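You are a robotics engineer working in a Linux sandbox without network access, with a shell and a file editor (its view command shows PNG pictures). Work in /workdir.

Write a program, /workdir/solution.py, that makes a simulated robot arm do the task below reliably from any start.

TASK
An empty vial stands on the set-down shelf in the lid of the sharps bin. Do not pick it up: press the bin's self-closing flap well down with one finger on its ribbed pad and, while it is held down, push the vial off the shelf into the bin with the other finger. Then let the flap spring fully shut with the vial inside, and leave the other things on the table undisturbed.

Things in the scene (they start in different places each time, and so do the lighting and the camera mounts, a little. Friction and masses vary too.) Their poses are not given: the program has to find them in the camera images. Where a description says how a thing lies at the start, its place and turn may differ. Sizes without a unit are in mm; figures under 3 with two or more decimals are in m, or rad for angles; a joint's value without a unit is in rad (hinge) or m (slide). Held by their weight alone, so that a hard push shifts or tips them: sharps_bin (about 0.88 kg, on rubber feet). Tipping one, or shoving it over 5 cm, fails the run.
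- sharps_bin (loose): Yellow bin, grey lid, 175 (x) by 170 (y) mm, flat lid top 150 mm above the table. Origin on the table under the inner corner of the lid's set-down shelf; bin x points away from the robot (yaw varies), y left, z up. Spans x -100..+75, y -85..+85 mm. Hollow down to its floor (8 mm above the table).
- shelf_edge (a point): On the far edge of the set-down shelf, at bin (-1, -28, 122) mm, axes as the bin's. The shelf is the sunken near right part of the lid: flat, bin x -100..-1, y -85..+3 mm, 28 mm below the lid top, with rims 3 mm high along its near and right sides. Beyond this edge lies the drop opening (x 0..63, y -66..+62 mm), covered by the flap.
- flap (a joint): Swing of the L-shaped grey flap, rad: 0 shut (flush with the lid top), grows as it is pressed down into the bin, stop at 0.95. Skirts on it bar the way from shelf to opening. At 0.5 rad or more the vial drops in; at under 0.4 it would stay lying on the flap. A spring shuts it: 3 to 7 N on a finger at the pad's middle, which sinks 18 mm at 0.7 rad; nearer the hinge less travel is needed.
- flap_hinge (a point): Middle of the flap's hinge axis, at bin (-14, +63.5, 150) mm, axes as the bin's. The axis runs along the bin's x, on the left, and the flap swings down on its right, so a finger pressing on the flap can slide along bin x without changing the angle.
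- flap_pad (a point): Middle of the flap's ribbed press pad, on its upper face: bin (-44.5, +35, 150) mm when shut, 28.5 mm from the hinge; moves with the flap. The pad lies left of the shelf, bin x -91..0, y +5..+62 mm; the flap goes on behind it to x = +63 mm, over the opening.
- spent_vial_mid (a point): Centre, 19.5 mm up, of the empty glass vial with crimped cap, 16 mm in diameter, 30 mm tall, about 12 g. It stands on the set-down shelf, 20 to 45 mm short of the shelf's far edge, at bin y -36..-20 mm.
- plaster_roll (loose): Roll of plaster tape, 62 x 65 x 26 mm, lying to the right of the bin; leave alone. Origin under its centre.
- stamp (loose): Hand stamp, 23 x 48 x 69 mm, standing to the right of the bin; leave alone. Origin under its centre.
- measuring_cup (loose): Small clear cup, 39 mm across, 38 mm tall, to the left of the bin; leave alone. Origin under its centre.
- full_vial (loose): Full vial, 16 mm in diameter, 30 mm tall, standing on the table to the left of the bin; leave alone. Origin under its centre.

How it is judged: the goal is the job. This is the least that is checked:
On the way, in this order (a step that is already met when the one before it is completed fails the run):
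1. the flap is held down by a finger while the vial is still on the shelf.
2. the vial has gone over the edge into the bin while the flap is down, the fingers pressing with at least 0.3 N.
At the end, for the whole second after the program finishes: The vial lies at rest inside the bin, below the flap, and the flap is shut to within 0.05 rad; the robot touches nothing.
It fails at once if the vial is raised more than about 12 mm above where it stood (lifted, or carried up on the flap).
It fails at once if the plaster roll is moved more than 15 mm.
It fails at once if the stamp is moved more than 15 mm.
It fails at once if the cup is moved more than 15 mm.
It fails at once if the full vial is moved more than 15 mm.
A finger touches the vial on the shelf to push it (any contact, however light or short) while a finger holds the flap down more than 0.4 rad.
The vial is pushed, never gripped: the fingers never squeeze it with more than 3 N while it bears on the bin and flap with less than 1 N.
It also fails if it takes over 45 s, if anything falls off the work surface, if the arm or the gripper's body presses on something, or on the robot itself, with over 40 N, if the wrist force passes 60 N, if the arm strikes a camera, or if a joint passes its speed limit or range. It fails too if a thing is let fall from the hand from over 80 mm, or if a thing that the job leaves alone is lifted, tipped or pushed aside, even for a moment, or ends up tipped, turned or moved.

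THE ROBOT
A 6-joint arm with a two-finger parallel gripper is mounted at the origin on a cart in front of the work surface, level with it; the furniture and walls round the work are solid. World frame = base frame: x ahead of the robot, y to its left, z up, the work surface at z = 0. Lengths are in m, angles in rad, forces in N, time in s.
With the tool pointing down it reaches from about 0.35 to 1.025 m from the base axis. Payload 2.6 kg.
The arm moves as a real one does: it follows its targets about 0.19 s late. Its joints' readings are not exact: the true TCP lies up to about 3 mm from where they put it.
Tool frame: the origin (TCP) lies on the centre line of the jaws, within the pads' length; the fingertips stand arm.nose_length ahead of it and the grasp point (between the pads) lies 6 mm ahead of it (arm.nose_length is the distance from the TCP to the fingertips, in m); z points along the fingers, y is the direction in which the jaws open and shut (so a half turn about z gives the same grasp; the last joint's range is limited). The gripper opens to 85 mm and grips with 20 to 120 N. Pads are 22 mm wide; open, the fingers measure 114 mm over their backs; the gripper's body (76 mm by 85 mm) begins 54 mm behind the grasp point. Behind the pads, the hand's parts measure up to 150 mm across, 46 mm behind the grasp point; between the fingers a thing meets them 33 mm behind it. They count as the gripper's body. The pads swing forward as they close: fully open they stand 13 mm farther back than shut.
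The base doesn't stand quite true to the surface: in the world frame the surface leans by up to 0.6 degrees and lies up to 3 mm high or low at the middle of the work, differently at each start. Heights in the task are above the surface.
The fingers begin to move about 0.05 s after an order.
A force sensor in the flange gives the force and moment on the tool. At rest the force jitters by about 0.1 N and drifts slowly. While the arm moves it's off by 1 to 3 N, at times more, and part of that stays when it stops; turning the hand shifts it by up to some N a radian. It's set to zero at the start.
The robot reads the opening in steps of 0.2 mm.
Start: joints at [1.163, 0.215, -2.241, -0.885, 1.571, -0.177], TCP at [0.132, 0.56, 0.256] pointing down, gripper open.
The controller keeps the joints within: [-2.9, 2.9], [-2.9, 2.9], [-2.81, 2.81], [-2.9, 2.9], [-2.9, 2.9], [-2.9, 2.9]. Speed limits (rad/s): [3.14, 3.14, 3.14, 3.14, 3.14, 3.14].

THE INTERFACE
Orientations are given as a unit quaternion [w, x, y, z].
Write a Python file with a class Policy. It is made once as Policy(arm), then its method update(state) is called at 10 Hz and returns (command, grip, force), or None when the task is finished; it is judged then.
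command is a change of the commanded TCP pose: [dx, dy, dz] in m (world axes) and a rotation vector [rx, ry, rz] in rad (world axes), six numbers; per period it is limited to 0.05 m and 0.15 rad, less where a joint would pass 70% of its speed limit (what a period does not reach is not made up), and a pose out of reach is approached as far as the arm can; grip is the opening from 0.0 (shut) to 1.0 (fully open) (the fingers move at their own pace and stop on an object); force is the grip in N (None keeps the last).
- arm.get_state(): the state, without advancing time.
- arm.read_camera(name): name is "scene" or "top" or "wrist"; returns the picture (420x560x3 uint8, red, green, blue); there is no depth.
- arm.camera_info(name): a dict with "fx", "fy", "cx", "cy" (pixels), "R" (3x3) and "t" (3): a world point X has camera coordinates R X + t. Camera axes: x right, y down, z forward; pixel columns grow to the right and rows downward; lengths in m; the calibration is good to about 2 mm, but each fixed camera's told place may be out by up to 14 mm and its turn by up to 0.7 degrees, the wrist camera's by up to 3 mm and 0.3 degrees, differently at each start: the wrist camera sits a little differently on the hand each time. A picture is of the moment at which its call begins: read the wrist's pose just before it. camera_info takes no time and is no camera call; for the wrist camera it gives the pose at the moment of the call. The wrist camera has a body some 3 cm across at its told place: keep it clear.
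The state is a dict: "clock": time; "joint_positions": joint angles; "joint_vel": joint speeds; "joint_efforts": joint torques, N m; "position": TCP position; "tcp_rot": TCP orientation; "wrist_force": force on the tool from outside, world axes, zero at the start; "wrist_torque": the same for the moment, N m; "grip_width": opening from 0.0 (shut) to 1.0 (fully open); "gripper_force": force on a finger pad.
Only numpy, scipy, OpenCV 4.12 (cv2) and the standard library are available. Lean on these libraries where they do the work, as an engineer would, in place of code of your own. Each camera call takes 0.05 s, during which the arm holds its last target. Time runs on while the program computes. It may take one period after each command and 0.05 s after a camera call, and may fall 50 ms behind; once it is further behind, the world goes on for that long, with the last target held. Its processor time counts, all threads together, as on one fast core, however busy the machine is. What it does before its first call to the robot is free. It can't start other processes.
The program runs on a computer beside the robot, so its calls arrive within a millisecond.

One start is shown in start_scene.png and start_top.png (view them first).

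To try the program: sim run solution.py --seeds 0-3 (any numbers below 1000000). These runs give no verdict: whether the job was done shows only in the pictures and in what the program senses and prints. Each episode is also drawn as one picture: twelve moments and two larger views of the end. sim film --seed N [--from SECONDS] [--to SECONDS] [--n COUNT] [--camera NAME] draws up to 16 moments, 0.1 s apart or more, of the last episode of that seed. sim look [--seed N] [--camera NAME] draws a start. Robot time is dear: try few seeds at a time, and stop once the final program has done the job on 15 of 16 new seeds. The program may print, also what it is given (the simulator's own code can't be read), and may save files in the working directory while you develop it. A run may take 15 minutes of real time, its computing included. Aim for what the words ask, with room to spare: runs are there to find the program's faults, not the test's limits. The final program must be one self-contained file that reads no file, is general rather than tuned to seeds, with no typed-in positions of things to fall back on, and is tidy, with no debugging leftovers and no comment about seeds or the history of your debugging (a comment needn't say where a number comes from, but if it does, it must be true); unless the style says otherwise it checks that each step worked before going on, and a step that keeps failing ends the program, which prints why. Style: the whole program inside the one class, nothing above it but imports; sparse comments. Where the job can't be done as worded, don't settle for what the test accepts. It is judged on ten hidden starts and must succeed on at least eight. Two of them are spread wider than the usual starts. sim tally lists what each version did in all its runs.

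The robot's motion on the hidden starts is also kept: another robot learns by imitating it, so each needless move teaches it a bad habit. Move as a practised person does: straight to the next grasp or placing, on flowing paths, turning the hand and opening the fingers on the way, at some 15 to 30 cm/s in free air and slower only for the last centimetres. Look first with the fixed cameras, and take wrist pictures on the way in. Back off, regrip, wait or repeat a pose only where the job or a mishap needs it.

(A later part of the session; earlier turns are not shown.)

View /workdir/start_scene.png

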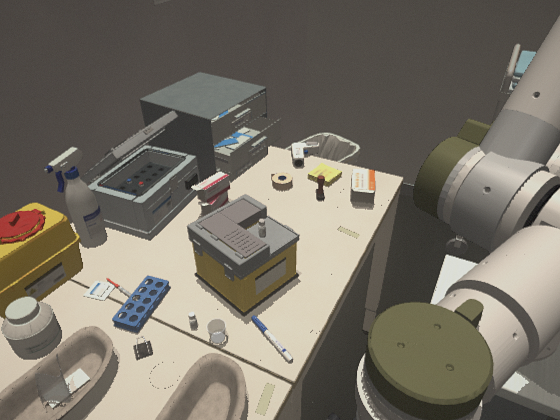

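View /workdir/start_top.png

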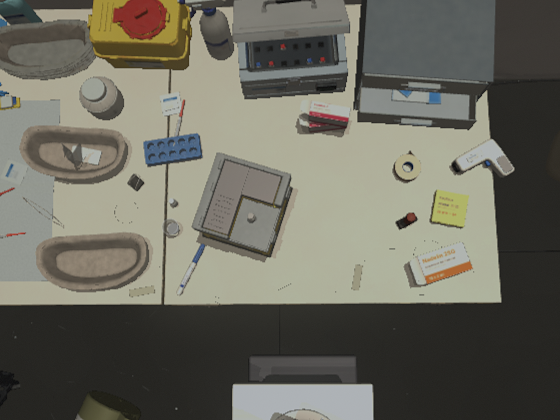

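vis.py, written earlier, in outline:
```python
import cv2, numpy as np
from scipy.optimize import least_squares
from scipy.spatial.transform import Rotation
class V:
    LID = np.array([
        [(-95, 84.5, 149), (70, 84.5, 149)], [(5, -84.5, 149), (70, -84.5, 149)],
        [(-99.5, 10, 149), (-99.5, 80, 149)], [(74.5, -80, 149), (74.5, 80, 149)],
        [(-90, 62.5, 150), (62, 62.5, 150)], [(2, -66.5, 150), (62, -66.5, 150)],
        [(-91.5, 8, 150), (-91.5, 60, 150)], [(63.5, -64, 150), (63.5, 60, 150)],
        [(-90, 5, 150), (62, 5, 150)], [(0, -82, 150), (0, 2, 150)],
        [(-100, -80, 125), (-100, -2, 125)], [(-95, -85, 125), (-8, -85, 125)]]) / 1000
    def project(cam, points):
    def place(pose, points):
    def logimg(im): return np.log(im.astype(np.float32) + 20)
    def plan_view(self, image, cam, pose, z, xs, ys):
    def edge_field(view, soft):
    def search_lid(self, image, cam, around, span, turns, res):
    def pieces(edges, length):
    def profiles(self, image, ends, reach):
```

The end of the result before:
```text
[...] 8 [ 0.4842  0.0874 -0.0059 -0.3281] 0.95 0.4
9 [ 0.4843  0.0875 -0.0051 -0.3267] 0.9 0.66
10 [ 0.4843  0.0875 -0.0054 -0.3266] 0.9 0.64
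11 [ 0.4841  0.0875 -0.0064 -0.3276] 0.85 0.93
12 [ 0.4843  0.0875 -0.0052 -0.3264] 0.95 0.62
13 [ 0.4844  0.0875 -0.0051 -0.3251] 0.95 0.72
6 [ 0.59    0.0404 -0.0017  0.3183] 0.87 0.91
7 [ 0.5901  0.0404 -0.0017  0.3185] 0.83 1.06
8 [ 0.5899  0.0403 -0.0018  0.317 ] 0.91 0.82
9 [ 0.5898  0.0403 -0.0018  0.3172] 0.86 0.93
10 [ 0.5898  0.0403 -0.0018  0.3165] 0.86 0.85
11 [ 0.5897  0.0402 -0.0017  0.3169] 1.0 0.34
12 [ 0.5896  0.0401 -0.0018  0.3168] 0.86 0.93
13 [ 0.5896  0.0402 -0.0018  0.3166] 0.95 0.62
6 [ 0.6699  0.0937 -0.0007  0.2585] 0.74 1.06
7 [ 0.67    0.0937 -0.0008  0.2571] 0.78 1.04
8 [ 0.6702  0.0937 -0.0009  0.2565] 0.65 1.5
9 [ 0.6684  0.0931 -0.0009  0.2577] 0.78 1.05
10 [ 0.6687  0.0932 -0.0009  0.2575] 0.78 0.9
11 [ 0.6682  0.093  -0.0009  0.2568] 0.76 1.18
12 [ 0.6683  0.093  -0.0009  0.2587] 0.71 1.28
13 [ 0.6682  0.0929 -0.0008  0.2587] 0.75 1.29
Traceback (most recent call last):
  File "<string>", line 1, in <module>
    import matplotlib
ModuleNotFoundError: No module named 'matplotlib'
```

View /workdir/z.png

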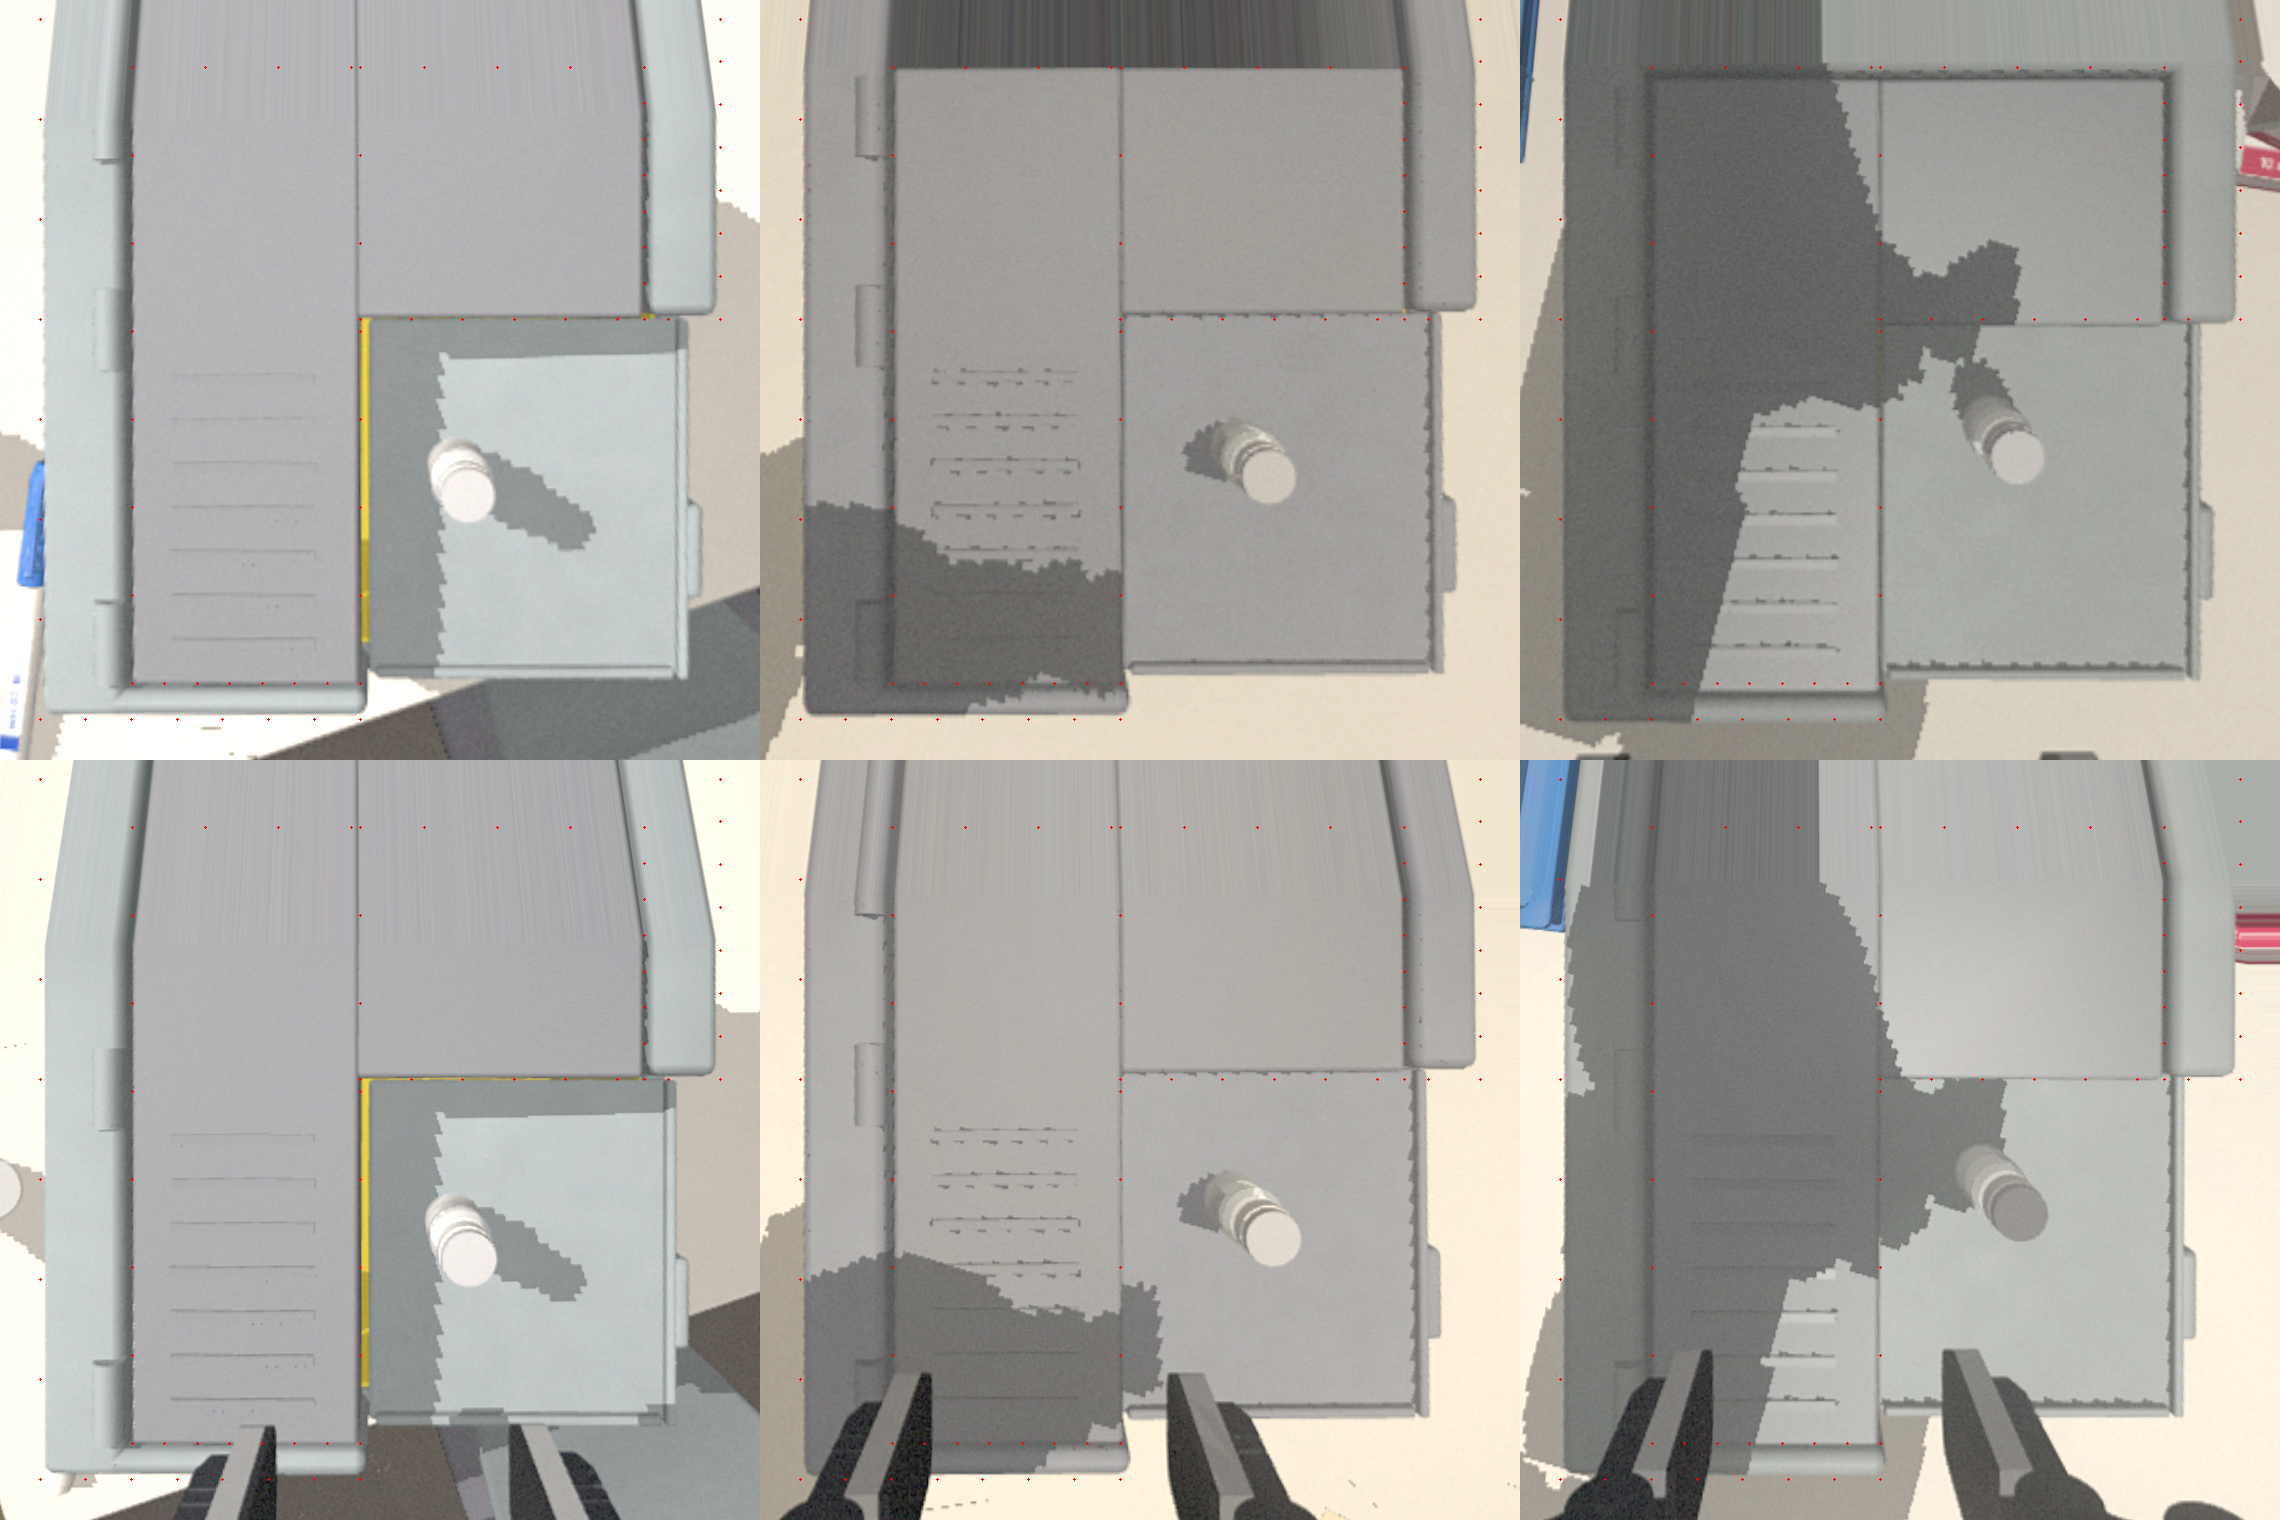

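```bash
cd /workdir; cat > t3.py <<'E'
from vis import *
import pickle,time,glob
np.set_printoptions(precision=4,suppress=True,linewidth=160)
v=V()
E=np.array([[(-95, 84.5, 148.5), (70, 84.5, 148.5)], [(5, -84.5, 148.5), (70, -84.5, 148.5)],[(-99.5, 10, 148.5), (-99.5, 80, 148.5)],[(-99.8, -78, 124.5), (-99.8, -2, 124.5)],
 [(-95,-84.8,124.5),(-65,-84.8,124.5)],[(-36,-84.8,124.5),(-6,-84.8,124.5)],
 [(-88,62,150),(60,62,150)],[(4,-66,150),(60,-66,150)],[(-91,9,150),(-91,58,150)],[(63,-62,150),(63,58,150)],[(4,5.5,150),(60,5.5,150)],[(-88,5,150),(-4,5,150)],[(1,-62,150),(1,1,150)],[(1.5,-82,149),(1.5,-70,149)]])/1000
init={'468':[.4848,.087,-.005,-.323],'580':[.5904,.0404,-.002,.327],'664':[.668,.093,-.002,.256]}
lab=np.concatenate([[i]*len(v.pieces([e],.015)) for i,e in enumerate(E)])
for it in range(2):
  P=v.pieces(E,.015);T=[];caps={}
  for f in sorted(glob.glob('d/p1_*')):
    D=pickle.load(open(f,'rb'));p=np.array(init[f[5:8]]);rays=[]
    for k in (5,6,7,8,9,10,11,12,13):
        st,c,im=D['w'][k];L=v.logimg(im)
        q,g=v.fit_edges(L,lambda p:v.project(c,v.place(p,P)),p,(6,4,3))
        ends=v.project(c,v.place(q,P));sc=np.linalg.norm(ends[:,1]-ends[:,0],axis=1)/np.linalg.norm(P[:,1]-P[:,0],axis=1)/1000
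        T.append([np.median((v.miss/sc)[(lab==i)&(v.weight>.2)]) if ((lab==i)&(v.weight>.2)).any() else np.nan for i in range(len(E))])
        if it:continue
        # cap
        res=.00025;xs=np.arange(-.07,0,res);ys=np.arange(-.06,.0,res)
        F=v.edge_field(cv2.GaussianBlur(v.plan_view(L,c,q,.152,xs,ys),(0,0),1),.008)
        best=[]
        for r in np.arange(.006,.0078,.0001):
            gx,gy=np.meshgrid(*[np.arange(-36,37)*res]*2);a=2*np.arctan2(gy,gx);w=np.exp(-.5*((np.hypot(gx,gy)-r)/.0003)**2)
            m=cv2.matchTemplate(F,np.float32(np.dstack([np.cos(a)*w,np.sin(a)*w])/w.sum()),cv2.TM_CCORR)
            _,s,_,(i,j)=cv2.minMaxLoc(m);best.append((s,r,xs[i+36],ys[j+36]))
        b=max(best);print(k,q,round(g,2),np.array(b)*[1,1e3,1e3,1e3])
        C=-c['R'].T@c['t'];Cb=v.place([0,0,0,-q[3]],C-q[:3]);rays.append((Cb,np.array([b[2],b[3],.152])-Cb))
    if not it:
        A=sum(np.eye(3)-np.outer(d,d)/(d@d) for C,d in rays);bb=sum((np.eye(3)-np.outer(d,d)/(d@d))@C for C,d in rays);print('cap',np.linalg.solve(A,bb))
  print(np.round(T,1));print(np.nanmedian(T,0));break
E
python3 t3.py
```

```text
5 [ 0.4844  0.0868 -0.0071 -0.3321] 0.78 [  0.7831   6.3    -42.     -24.    ]
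6 [ 0.4846  0.0869 -0.0041 -0.3265] 0.89 [  0.8496   6.3    -43.75   -21.5   ]
7 [ 0.4846  0.087  -0.0043 -0.3263] 0.85 [  0.8645   6.4    -43.75   -21.5   ]
8 [ 0.4843  0.0873 -0.0057 -0.3254] 0.81 [  0.8703   6.4    -44.     -21.75  ]
9 [ 0.4842  0.0874 -0.0051 -0.3262] 0.84 [  0.869   6.5   -43.75  -21.75 ]
10 [ 0.4842  0.0874 -0.0053 -0.3262] 0.86 [  0.9032   6.5    -43.75   -21.75  ]
11 [ 0.4841  0.0875 -0.0061 -0.3263] 0.82 [  0.9038   6.6    -44.     -22.    ]
12 [ 0.4841  0.0875 -0.0053 -0.326 ] 0.88 [  0.8961   6.6    -44.25   -22.    ]
13 [ 0.4841  0.0875 -0.0053 -0.3262] 0.88 [  0.9    6.6  -44.25 -22.  ]
cap [-0.0399 -0.0201  0.168 ]
5 [ 0.5903  0.0409 -0.0009  0.3199] 0.73 [  0.9278   6.5    -38.75   -33.    ]
6 [ 0.5901  0.0403 -0.0017  0.3215] 0.71 [  0.9208   6.5    -39.25   -31.75  ]
7 [ 0.5898  0.0401 -0.0022  0.3222] 0.75 [  0.9176   6.4    -39.     -31.5   ]
8 [ 0.5899  0.04   -0.0019  0.3232] 0.8 [  0.9168   6.5    -39.     -31.5   ]
9 [ 0.59    0.0401 -0.0019  0.3231] 0.8 [  0.9303   6.6    -39.25   -31.75  ]
10 [ 0.5899  0.0402 -0.0015  0.3192] 0.76 [  0.9258   6.6    -39.     -32.    ]
11 [ 0.5899  0.0401 -0.0014  0.3223] 0.87 [  0.912   6.6   -39.25  -32.   ]
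12 [ 0.59    0.0401 -0.0014  0.3229] 0.75 [  0.9315   6.6    -39.75   -32.25  ]
13 [ 0.5899  0.0401 -0.0015  0.3232] 0.72 [  0.9302   6.6    -39.75   -32.25  ]
cap [-0.037  -0.0298  0.1602]
5 [ 0.6679  0.0936 -0.0013  0.2529] 0.71 [  0.8799   6.4    -31.25   -30.75  ]
6 [ 0.6672  0.093  -0.0024  0.2503] 0.79 [  0.8883   6.5    -31.5    -29.75  ]
7 [ 0.6672  0.0931 -0.0024  0.2513] 0.81 [  0.8693   6.5    -31.5    -29.75  ]
8 [ 0.6674  0.0931 -0.0021  0.2504] 0.69 [  0.7387   7.     -31.25   -29.25  ]
9 [ 0.6675  0.093  -0.0016  0.2533] 0.75 [  0.7834   6.9    -31.25   -29.    ]
10 [ 0.6677  0.0929 -0.0015  0.2517] 0.84 [  0.7806   6.9    -31.25   -28.75  ]
11 [ 0.6678  0.0927 -0.0013  0.2516] 0.82 [  0.8767   7.1    -31.75   -29.    ]
12 [ 0.6677  0.0927 -0.0011  0.2524] 0.74 [  0.8755   7.2    -32.     -29.25  ]
13 [ 0.6677  0.0926 -0.0011  0.2523] 0.78 [  0.8663   7.2    -32.     -29.25  ]
cap [-0.0304 -0.0283  0.1563]
[[-0.2  0.1  0.2  0.1  0.7  0.6  0.   0.2 -1.6  nan  0.2  0.  -0.1 -0.1]
 [-0.2 -0.3 -0.  -0.1  0.6 -0.5  0.1  0.6  0.5  nan  0.1  0.  -0.1  0.4]
 [-0.2 -0.3  0.  -0.   0.7 -0.5  0.1  0.6 -1.3  nan  0.1 -0.  -0.  -1. ]
 [-0.2  0.   0.  -0.2 -0.5 -0.2  0.1 -0.8  0.4  nan -0.9  0.3  0.1 -0.8]
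 [-0.2 -0.   0.  -0.  -0.4 -0.1  0.  -0.   0.6  nan -1.   0.2 -0.1 -0.5]
 [-0.2 -0.   0.1  0.  -0.4 -0.1  0.   0.   0.4  nan  0.1  0.1 -0.1 -0.5]
 [-0.2 -0.1  0.2 -0.1 -0.2 -0.1 -0.  -0.7 -1.1  nan  0.1  0.2  0.  -0.4]
 [-0.2  0.   0.   0.  -0.3 -0.1  0.  -0.8  0.5  nan -0.   0.2 -0.5 -0.4]
 [-0.2  0.1 -0.   0.1 -0.3 -0.   0.1 -0.7  0.5  nan -0.5  0.2 -0.5 -0.4]
 [ 0.   0.1  0.  -0.3 -1.6 -1.7 -0.1 -0.3 -1.7  nan  0.2  0.9 -0.4 -0.1]
 [-0.3  0.1 -0.   1.8 -1.9 -1.9  0.7 -0.2 -1.7  nan  0.   0.8  1.   0.1]
 [-0.6  0.2  0.1  1.9 -1.9 -1.9  0.4 -0.2 -1.6  nan  1.2  0.7 -0.1  0.2]
 [-0.6 -0.   0.2 -0.3 -2.1  0.1  0.3 -0.3 -1.3  nan  1.1  0.6 -0.2  0.3]
 [-0.5  0.  -0.   1.7 -2.1  0.1  0.4 -0.4  0.6  nan -0.   0.3  0.3  0.1]
 [-0.2 -0.1  0.  -0.1 -1.7  0.2  0.7 -0.5 -1.3  nan -0.   0.8  0.6  0.6]
 [-0.3 -0.1  0.1 -0.2 -0.7  0.1  0.5 -0.5 -1.1  nan -0.   0.3  0.1  0.4]
 [-0.3 -0.1 -0.  -0.3 -0.7  0.   0.5 -0.6 -1.1  nan -0.   0.2  0.1  0.3]
 [-0.4 -0.1 -0.  -0.3 -0.7  0.   0.4 -0.6  0.7  nan -0.   0.1  0.   0.3]
 [ 0.   0.7  0.1  1.9 -1.4 -1.4 -0.1  0.  -0.1  nan  0.  -0.4 -0.6 -0.3]
 [-0.3  0.6 -0.   2.  -1.  -1.3  0.3  0.1  0.1 -0.2  0.9 -0.2 -0.   0.4]
 [-0.3  0.7  0.1  2.  -1.1 -1.3  0.5  0.1  0.  -0.2  0.3 -0.2 -0.1  0.3]
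 [-0.2  0.6 -0.   1.9 -1.2 -1.4  0.6 -0.1 -0.   nan  0.9 -0.2 -0.1  0.2]
 [-0.2  0.4 -0.1  1.9 -1.3 -1.3  0.5 -0.1  0.   nan  0.9 -0.   0.1 -0.1]
 [-0.3  0.2  0.   1.7 -1.8 -1.7  0.4 -0.4  0.   nan  0.7  0.4  0.1 -0.1]
 [-0.2 -0.  -0.1  1.6 -1.8  0.3  0.2 -0.7  0.   nan  0.4  0.  -0.1 -0.1]
 [-0.2 -0.  -0.2  1.6 -1.8  0.2  0.2 -0.7  0.1  nan  0.4 -0.  -0.2 -0.1]
 [-0.2 -0.  -0.3  0.3 -1.8  0.2  0.2 -0.7  0.1  nan  0.4 -0.  -0.1 -0.1]]
[-0.243   0.0173  0.0068  0.0993 -1.0838 -0.1225  0.2438 -0.3494  0.0436 -0.1786  0.0806  0.1771 -0.0634 -0.0762]
```

```bash
cd /workdir; cat > t4.py <<'E'
from vis import *
import pickle,time,glob
np.set_printoptions(precision=4,suppress=True,linewidth=160)
v=V()
E=np.array([[(-95, 84.5, 148.5), (70, 84.5, 148.5)], [(5, -84.5, 148.5), (70, -84.5, 148.5)],[(-99.5, 10, 148.5), (-99.5, 80, 148.5)],
 [(-88,62,150),(60,62,150)],[(4,-66,150),(60,-66,150)],[(-91,9,150),(-91,58,150)],[(63,-62,150),(63,58,150)],[(-88,5.3,150),(60,5.3,150)],[(1,-82,150),(1,1,150)]])/1000
init={'468':[.4848,.087,-.005,-.323],'580':[.5904,.0404,-.002,.327],'664':[.668,.093,-.002,.256]}
P=v.pieces(E,.015);rows=[]
for f in sorted(glob.glob('d/p1_*')):
    D=pickle.load(open(f,'rb'));p=np.array(init[f[5:8]]);row=[]
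    for k in (5,7,10,13):
        st,c,im=D['w'][k];L=v.logimg(im)
        q,g=v.fit_edges(L,lambda p:v.project(c,v.place(p,P)),p,(6,4,3))
        res=.00025;xs=np.arange(-.07,0,res);ys=np.arange(-.06,.0,res);H=.161
        F=v.edge_field(cv2.GaussianBlur(v.plan_view(L,c,q,H,xs,ys),(0,0),1),.008)
        best=[]
        for r in np.arange(.0058,.0072,.0001):
            gx,gy=np.meshgrid(*[np.arange(-36,37)*res]*2);a=2*np.arctan2(gy,gx);w=np.exp(-.5*((np.hypot(gx,gy)-r)/.0003)**2)
            m=cv2.matchTemplate(F,np.float32(np.dstack([np.cos(a)*w,np.sin(a)*w])/w.sum()),cv2.TM_CCORR)
            _,s,_,(i,j)=cv2.minMaxLoc(m);best.append((s,r,xs[i+36],ys[j+36]))
        b=max(best);print(k,q,round(g,2),np.array(b)*[1,1e3,1e3,1e3])
        u0=np.int32(v.project(c,v.place(q,[b[2],b[3],.143])))-40
        o=cv2.resize(np.uint8(255*np.clip(im[u0[1]:u0[1]+80,u0[0]:u0[0]+80,::-1]/220.,0,1)),None,fx=6,fy=6,interpolation=cv2.INTER_CUBIC)
        for z,r in((H,b[1]),(.122,.008)):
            for a in np.arange(0,6.28,.3):
                u=(v.project(c,v.place(q,[b[2]+r*np.cos(a),b[3]+r*np.sin(a),z]))-u0+.5)*6-.5
                cv2.circle(o,np.int32(u),1,(0,0,255),-1)
        row.append(o)
    rows.append(cv2.hconcat(row))
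cv2.imwrite('z.png',cv2.vconcat(rows))

# finger strip
def incam(st,c):
    Rt=Rotation.from_quat(st['tcp_rot'],scalar_first=True).as_matrix()
    return dict(c,R=c['R']@Rt,t=c['t']+c['R']@st['position'])
def strips(g,yi=1.3,yo=6.3,tip=19):
    back=57*(1-np.sqrt(1-(42.5*g/57-.096)**2));h=42.5*g;dz=4.6-back
    return np.array([e for s in(1,-1) for e in([(11,s*(h+yi),-16+dz),(11,s*(h+yi),10+dz)],[(11,s*(h+yo),-16+dz),(11,s*(h+yo),10+dz)],[(11,s*(h+2),13.8+dz),(11,s*(h+5.5),13.8+dz)])])/1000
for f in ['d/p0.pkl']+sorted(glob.glob('d/p1_*')):
    D=pickle.load(open(f,'rb'))
    W=[(D['st'],*D['wrist'])] if 'w' not in D else [D['w'][k] for k in(0,15,14,7,10,13)]
    for st,c,im in W:
        ct=incam(st,c);Q=v.pieces(strips(st['grip_width']),.005)
        q,g=v.fit_edges(v.logimg(im),lambda p:v.project(ct,Q+p),np.zeros(3),(8,5,3,3))
        print(f,round(st['grip_width'],2),q*1000,g,v.miss.round(1))
E
python3 t4.py
```

View /workdir/z.png

```text
5 [ 0.4844  0.0865 -0.0061 -0.3334] 0.76 [  0.7861   6.     -40.75   -22.    ]
7 [ 0.4846  0.0868 -0.0036 -0.3263] 0.85 [  0.8707   6.1    -41.75   -20.25  ]
10 [ 0.4842  0.0874 -0.0053 -0.3254] 0.79 [  0.8979   6.2    -41.75   -20.75  ]
13 [ 0.4841  0.0875 -0.0052 -0.3256] 0.83 [  0.8862   6.2    -41.5    -20.75  ]
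5 [ 0.5906  0.041  -0.0006  0.3237] 0.79 [  0.9275   6.2    -37.25   -29.75  ]
7 [ 0.59    0.0403 -0.0018  0.3221] 0.78 [  0.9178   6.2    -37.     -29.75  ]
10 [ 0.5897  0.0401 -0.0021  0.3233] 0.78 [  0.9246   6.3    -36.75   -29.75  ]
13 [ 0.5899  0.04   -0.0016  0.3251] 0.71 [  0.9322   6.3    -36.75   -29.25  ]
5 [ 0.668   0.0935 -0.001   0.2551] 0.85 [  0.882   6.2   -30.    -27.75 ]
7 [ 0.6672  0.0929 -0.0022  0.2514] 0.95 [  0.8713   6.2    -29.25   -27.75  ]
10 [ 0.6679  0.093  -0.0011  0.2542] 0.92 [  0.7895   6.6    -29.25   -26.5   ]
13 [ 0.6678  0.0927 -0.0009  0.2563] 0.78 [  0.8587   6.8    -29.25   -26.5   ]
d/p0.pkl 1.0 [-0.415   0.9109  0.6319] 1.0 [ 0.1 -0.  -0.1 -0.3 -0.4  0.4  0.2  0.2  0.  -0.3 -0.5  0.3  0.1  0.   0.1 -0.  -0.  -0.1 -0.1 -0.1 -0.  -0.5]
d/p1_468_88.pkl 1.0 [-1.2867  0.6035  2.588 ] 1.0 [-0.2 -0.1 -0.1 -0.1 -0.   0.1  0.1  0.1  0.2  0.   0.2 -0.   0.1  0.1  0.2  0.3 -0.3 -0.2 -0.1 -0.1  0.2  0.3]
d/p1_468_88.pkl 1.0 [-1.2639  0.6051  3.0629] 0.9545454545454546 [-0.2 -0.1 -0.1 -0.1 -0.   0.1  0.1  0.1  0.3  0.1  2.1 -0.   0.1  0.1  0.2  0.2 -0.3 -0.3 -0.1 -0.   0.4  0.2]
d/p1_468_88.pkl 0.75 [-1.0069  0.6192  2.6893] 0.9545454545454546 [-0.2 -0.1 -0.1 -0.1 -0.   0.1  0.   0.2  0.1 -0.  -2.6 -0.   0.1  0.1  0.1  0.2 -0.3 -0.1 -0.1  0.1  0.4 -0.2]
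d/p1_468_88.pkl 0.66 [-0.9485  0.635   1.4986] 1.0 [-0.2 -0.1 -0.  -0.1 -0.   0.1  0.   0.2  0.1  0.   0.8 -0.   0.   0.1  0.1  0.1 -0.2 -0.1 -0.1 -0.1  0.3  0.3]
d/p1_468_88.pkl 0.66 [-0.9647  0.6213  1.9807] 0.9545454545454546 [-0.2 -0.1 -0.1 -0.1 -0.   0.1  0.   0.3  0.1  0.   1.5 -0.   0.   0.   0.2  0.1 -0.2 -0.1 -0.1 -0.   0.4  0.2]
d/p1_468_88.pkl 0.55 [-0.8804  0.6477  3.0888] 1.0 [-0.2 -0.1 -0.1 -0.1 -0.   0.   0.1  0.1  0.1 -0.  -1.4 -0.   0.   0.   0.1  0.2 -0.2 -0.2 -0.1 -0.1  0.1 -1.3]
d/p1_580_54.pkl 1.0 [0. 0. 0.] 0.3181818181818182 [-1.1  2.6 -2.9 -2.3 -2.2  2.7  0.8 -1.2  2.4  0.4 -1.5 -1.6  0.8 -0.9 -0.2 -1.3 -1.1  2.9 -2.9 -2.7 -0.1 -2.2]
d/p1_580_54.pkl 1.0 [-0.0393 -2.1137  1.9615] 1.0 [ 0.1  0.1 -0.  -0.  -0.1  0.1  0.  -0.  -0.1 -0.3 -0.3  0.1  0.1  0.1  0.   0.1 -0.1 -0.1 -0.1  0.   0.  -1.1]
d/p1_580_54.pkl 0.75 [ 0.0014 -1.6744  0.9179] 0.5909090909090909 [-1.  -0.9 -0.9 -1.  -1.  -0.8 -0.7 -0.9 -1.  -1.  -0.5 -1.6 -1.5 -1.5 -1.5 -1.5 -1.7 -1.7 -1.6 -1.5 -1.6 -2.9]
d/p1_580_54.pkl 0.66 [-0.1307 -1.6087  1.0537] 0.5454545454545454 [-1.  -1.  -1.  -1.1 -1.  -0.9 -1.  -1.  -1.  -1.  -0.4 -2.1 -2.  -2.  -1.9 -1.9 -2.3 -2.2 -2.2 -2.3 -1.8 -0.3]
d/p1_580_54.pkl 0.66 [0. 0. 0.] 0.36363636363636365 [-1.  -2.8 -1.7 -2.2  1.  -0.5 -1.   0.7  2.7 -1.5 -1.5 -2.6  0.4 -0.3 -1.8  2.9 -2.4 -2.2  0.2  2.8 -1.6  1. ]
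d/p1_580_54.pkl 0.55 [0. 0. 0.] 0.22727272727272727 [-2.8 -0.6  0.8 -1.9  2.7 -1.5  1.4 -2.   2.7 -2.5 -1.5 -2.4  1.9 -1.6  1.4  2.6 -1.1 -2.  -2.   1.9 -0.6  1.2]
d/p1_664_108.pkl 1.0 [-0.1774  0.6005  1.2113] 1.0 [ 0.   0.  -0.  -0.1 -0.1  0.1  0.1  0.   0.  -0.3 -0.   0.2  0.1  0.1  0.1  0.  -0.1 -0.1 -0.1 -0.1  0.1 -0. ]
d/p1_664_108.pkl 1.0 [-0.1542  0.5909  1.3306] 1.0 [ 0.1  0.1  0.   0.  -0.   0.1 -0.  -0.  -0.1 -0.4 -0.2  0.1  0.1  0.1  0.  -0.  -0.1 -0.1 -0.1 -0.1 -0.  -1.4]
d/p1_664_108.pkl 0.75 [0.0938 0.5809 0.5624] 1.0 [ 0.2  0.1  0.1 -0.   0.   0.  -0.  -0.  -0.2 -0.2 -0.2  0.1  0.   0.   0.  -0.   0.  -0.1 -0.1  0.  -0.4 -0.4]
d/p1_664_108.pkl 0.66 [0.1734 0.5571 0.3766] 1.0 [ 0.1  0.2  0.1  0.   0.1  0.   0.  -0.1 -0.5 -0.3 -0.1  0.1 -0.   0.  -0.1 -0.1 -0.  -0.  -0.1  0.   0.1 -0.1]
d/p1_664_108.pkl 0.66 [0.16   0.5453 0.3609] 1.0 [ 0.1  0.2  0.1  0.   0.1  0.   0.1 -0.1 -0.5 -0.3 -0.1  0.1 -0.   0.1 -0.1 -0.1  0.  -0.  -0.  -0.   0.1 -0.8]
d/p1_664_108.pkl 0.55 [0.1813 0.5419 0.2702] 1.0 [ 0.1  0.1  0.   0.   0.   0.  -0.  -0.  -0.2 -0.2 -0.2  0.1  0.  -0.  -0.  -0.1  0.1 -0.  -0.  -0.1  0.  -0.5]
```

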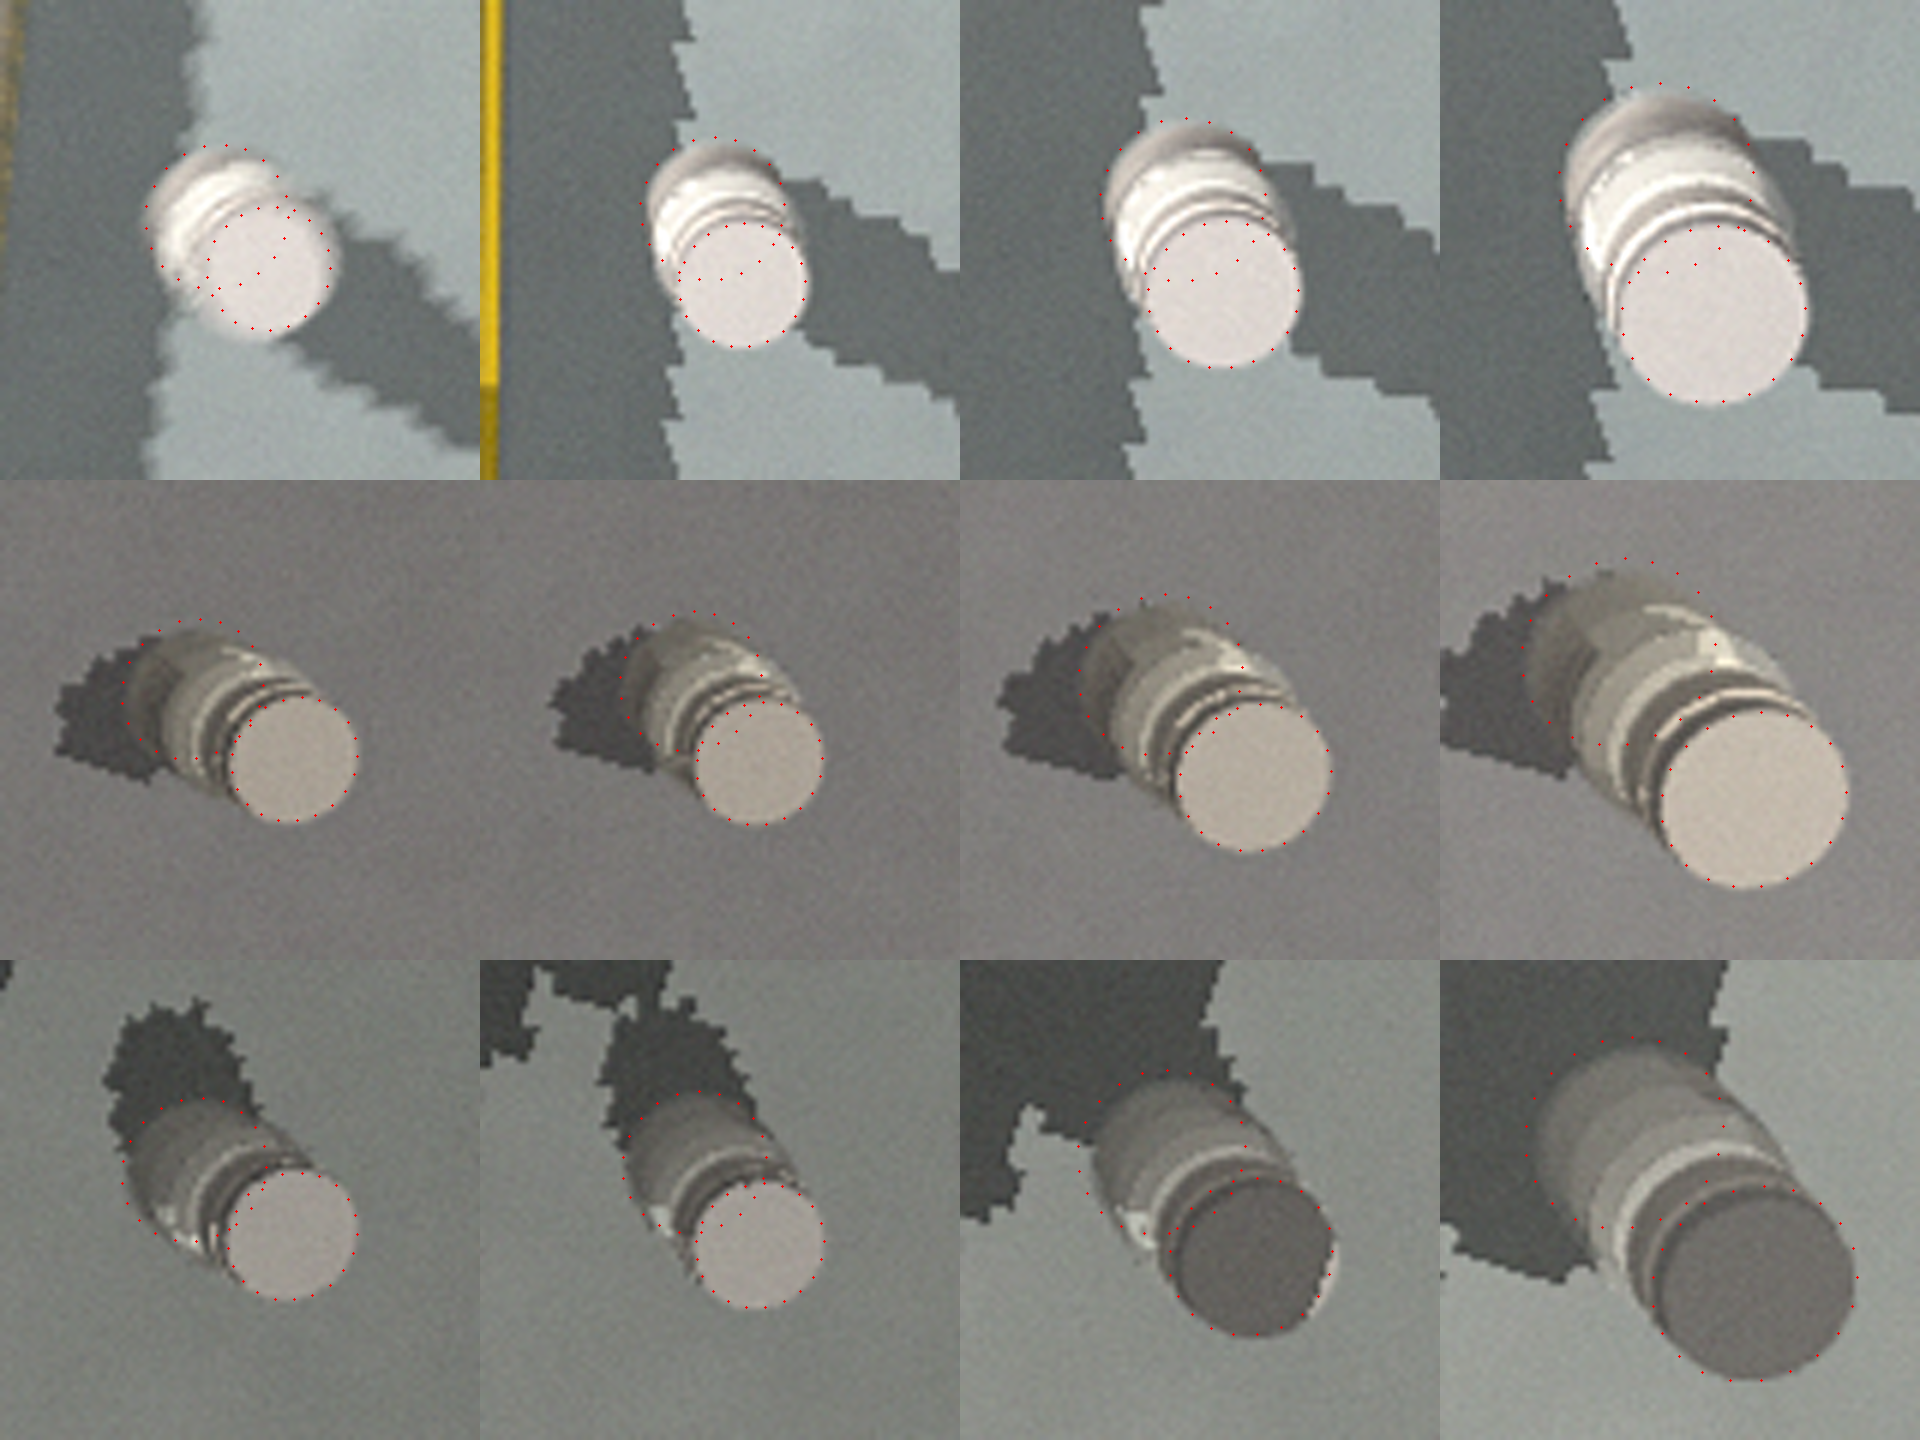

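```bash
cd /workdir; cat > t5.py <<'E'
import pickle,glob,numpy as np
from scipy.optimize import least_squares
np.set_printoptions(precision=2,suppress=True,linewidth=160)
for f in sorted(glob.glob('d/p1_*')):
    L=pickle.load(open(f,'rb'))['log']
    t=np.array([s['clock'] for s in L]);P=np.array([s['position'] for s in L])
    T=[0];C=[P[0]]
    for k in range(len(L)-1):
        T+=[t[k+1]-.1,t[k+1]];C+=[C[-1],L[k]['cmd']]
    T=np.array(T)+np.arange(len(T))*1e-7;C=np.array(C)
    def pred(d,w):
        lags=np.linspace(d-w,d+w,9)
        return np.array([np.mean([np.interp(t-l,T,C[:,i]) for l in lags],0) for i in range(3)]).T
    def res(p):
        e=(P-pred(*p))[20:];return (e-e.mean(0)).ravel()*1000
    r=least_squares(res,[.19,.1]);print(f,r.x*1000,np.std(r.fun),P[0]*1000)
    print(((P-pred(.19,.12))*1000)[:62:2].T)
E
python3 t5.py
```

```text
d/p1_468_88.pkl [186.54 132.77] 0.6727840478404322 [131.09 558.8  255.15]
[[ 0.   -0.39  0.81  1.36  2.61  2.37  4.5   4.23  2.82  3.96 -0.34  0.48 -0.57 -0.39 -0.    0.3   0.57  1.69  1.    1.14  0.91  0.64  0.34  0.98  0.52  0.65
   0.59  0.49  0.43  0.44  0.43]
 [ 0.    1.01  0.9   0.4  -1.29 -0.   -0.65  0.06  1.67  0.12  0.36 -0.41  0.66  1.57  1.54  1.23  1.15  0.63 -0.22 -0.41  0.42  0.98  1.07  1.06  1.01  0.94
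   0.95  0.93  0.94  0.96  0.95]
 [ 0.    0.87  2.15  1.81  1.91  3.18  4.49  4.69  4.65  4.85  1.63  4.57  4.41  2.1   1.38  1.19  1.15  1.48  0.05  1.28  1.67  1.51  0.   -0.04  0.78  1.58
   1.49  1.3   1.21  1.2   1.19]]
d/p1_580_54.pkl [183.88 109.56] 0.7276539486479391 [130.83 558.38 251.77]
[[ 0.   -0.47  1.38  1.98  3.6   3.47  5.89  5.6   2.21  2.4   0.84  0.93 -0.02 -0.32  0.15  0.56  0.75  1.77  0.54  0.84  0.97  0.85  0.56  0.91  0.68  0.89
   0.83  0.76  0.72  0.7   0.72]
 [-0.    1.17  0.94  0.68 -0.89  0.67 -0.41  0.51  1.46 -0.5   0.24 -0.86  0.19  1.89  2.02  1.69  1.52  1.26  1.24  1.34  1.38  1.39  1.41  1.38  1.39  1.38
   1.54  1.55  1.55  1.55  1.54]
 [ 0.    0.2   3.54  4.91  5.29  6.77  7.84  8.08  6.6   8.36  8.2   8.23  7.59  4.94  4.66  4.61  4.49  4.87  3.09  4.55  5.05  4.87  3.32  3.01  4.3   5.05
   4.84  4.7   4.59  4.56  4.61]]
d/p1_664_108.pkl [184.74 103.78] 0.7067183668406801 [131.11 558.77 255.11]
[[ 0.   -0.56  1.46  1.88  3.71  3.35  6.02  4.35  0.53  2.23  0.85  1.01  0.19 -0.62 -0.19  0.24  0.45  1.46 -0.03  0.5   0.66  0.55  0.24  0.56  0.35  0.59
   0.55  0.47  0.45  0.42  0.44]
 [ 0.    1.01  1.02  0.47 -0.79  0.36 -0.09  0.05  0.81 -0.52 -0.26 -0.91 -0.    1.55  1.61  1.23  1.07  0.93  0.79  0.88  0.95  1.07  1.01  1.12  1.05  1.05
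   1.06  1.1   1.09  1.09  1.08]
 [-0.    0.86  2.34  1.8   2.04  2.88  4.47  3.4   4.97  5.3   4.88  4.8   3.67  1.32  1.25  1.24  1.23  1.61 -0.56  1.22  1.73  1.5  -0.1  -0.37  0.93  1.73
   1.53  1.32  1.27  1.22  1.26]]
```

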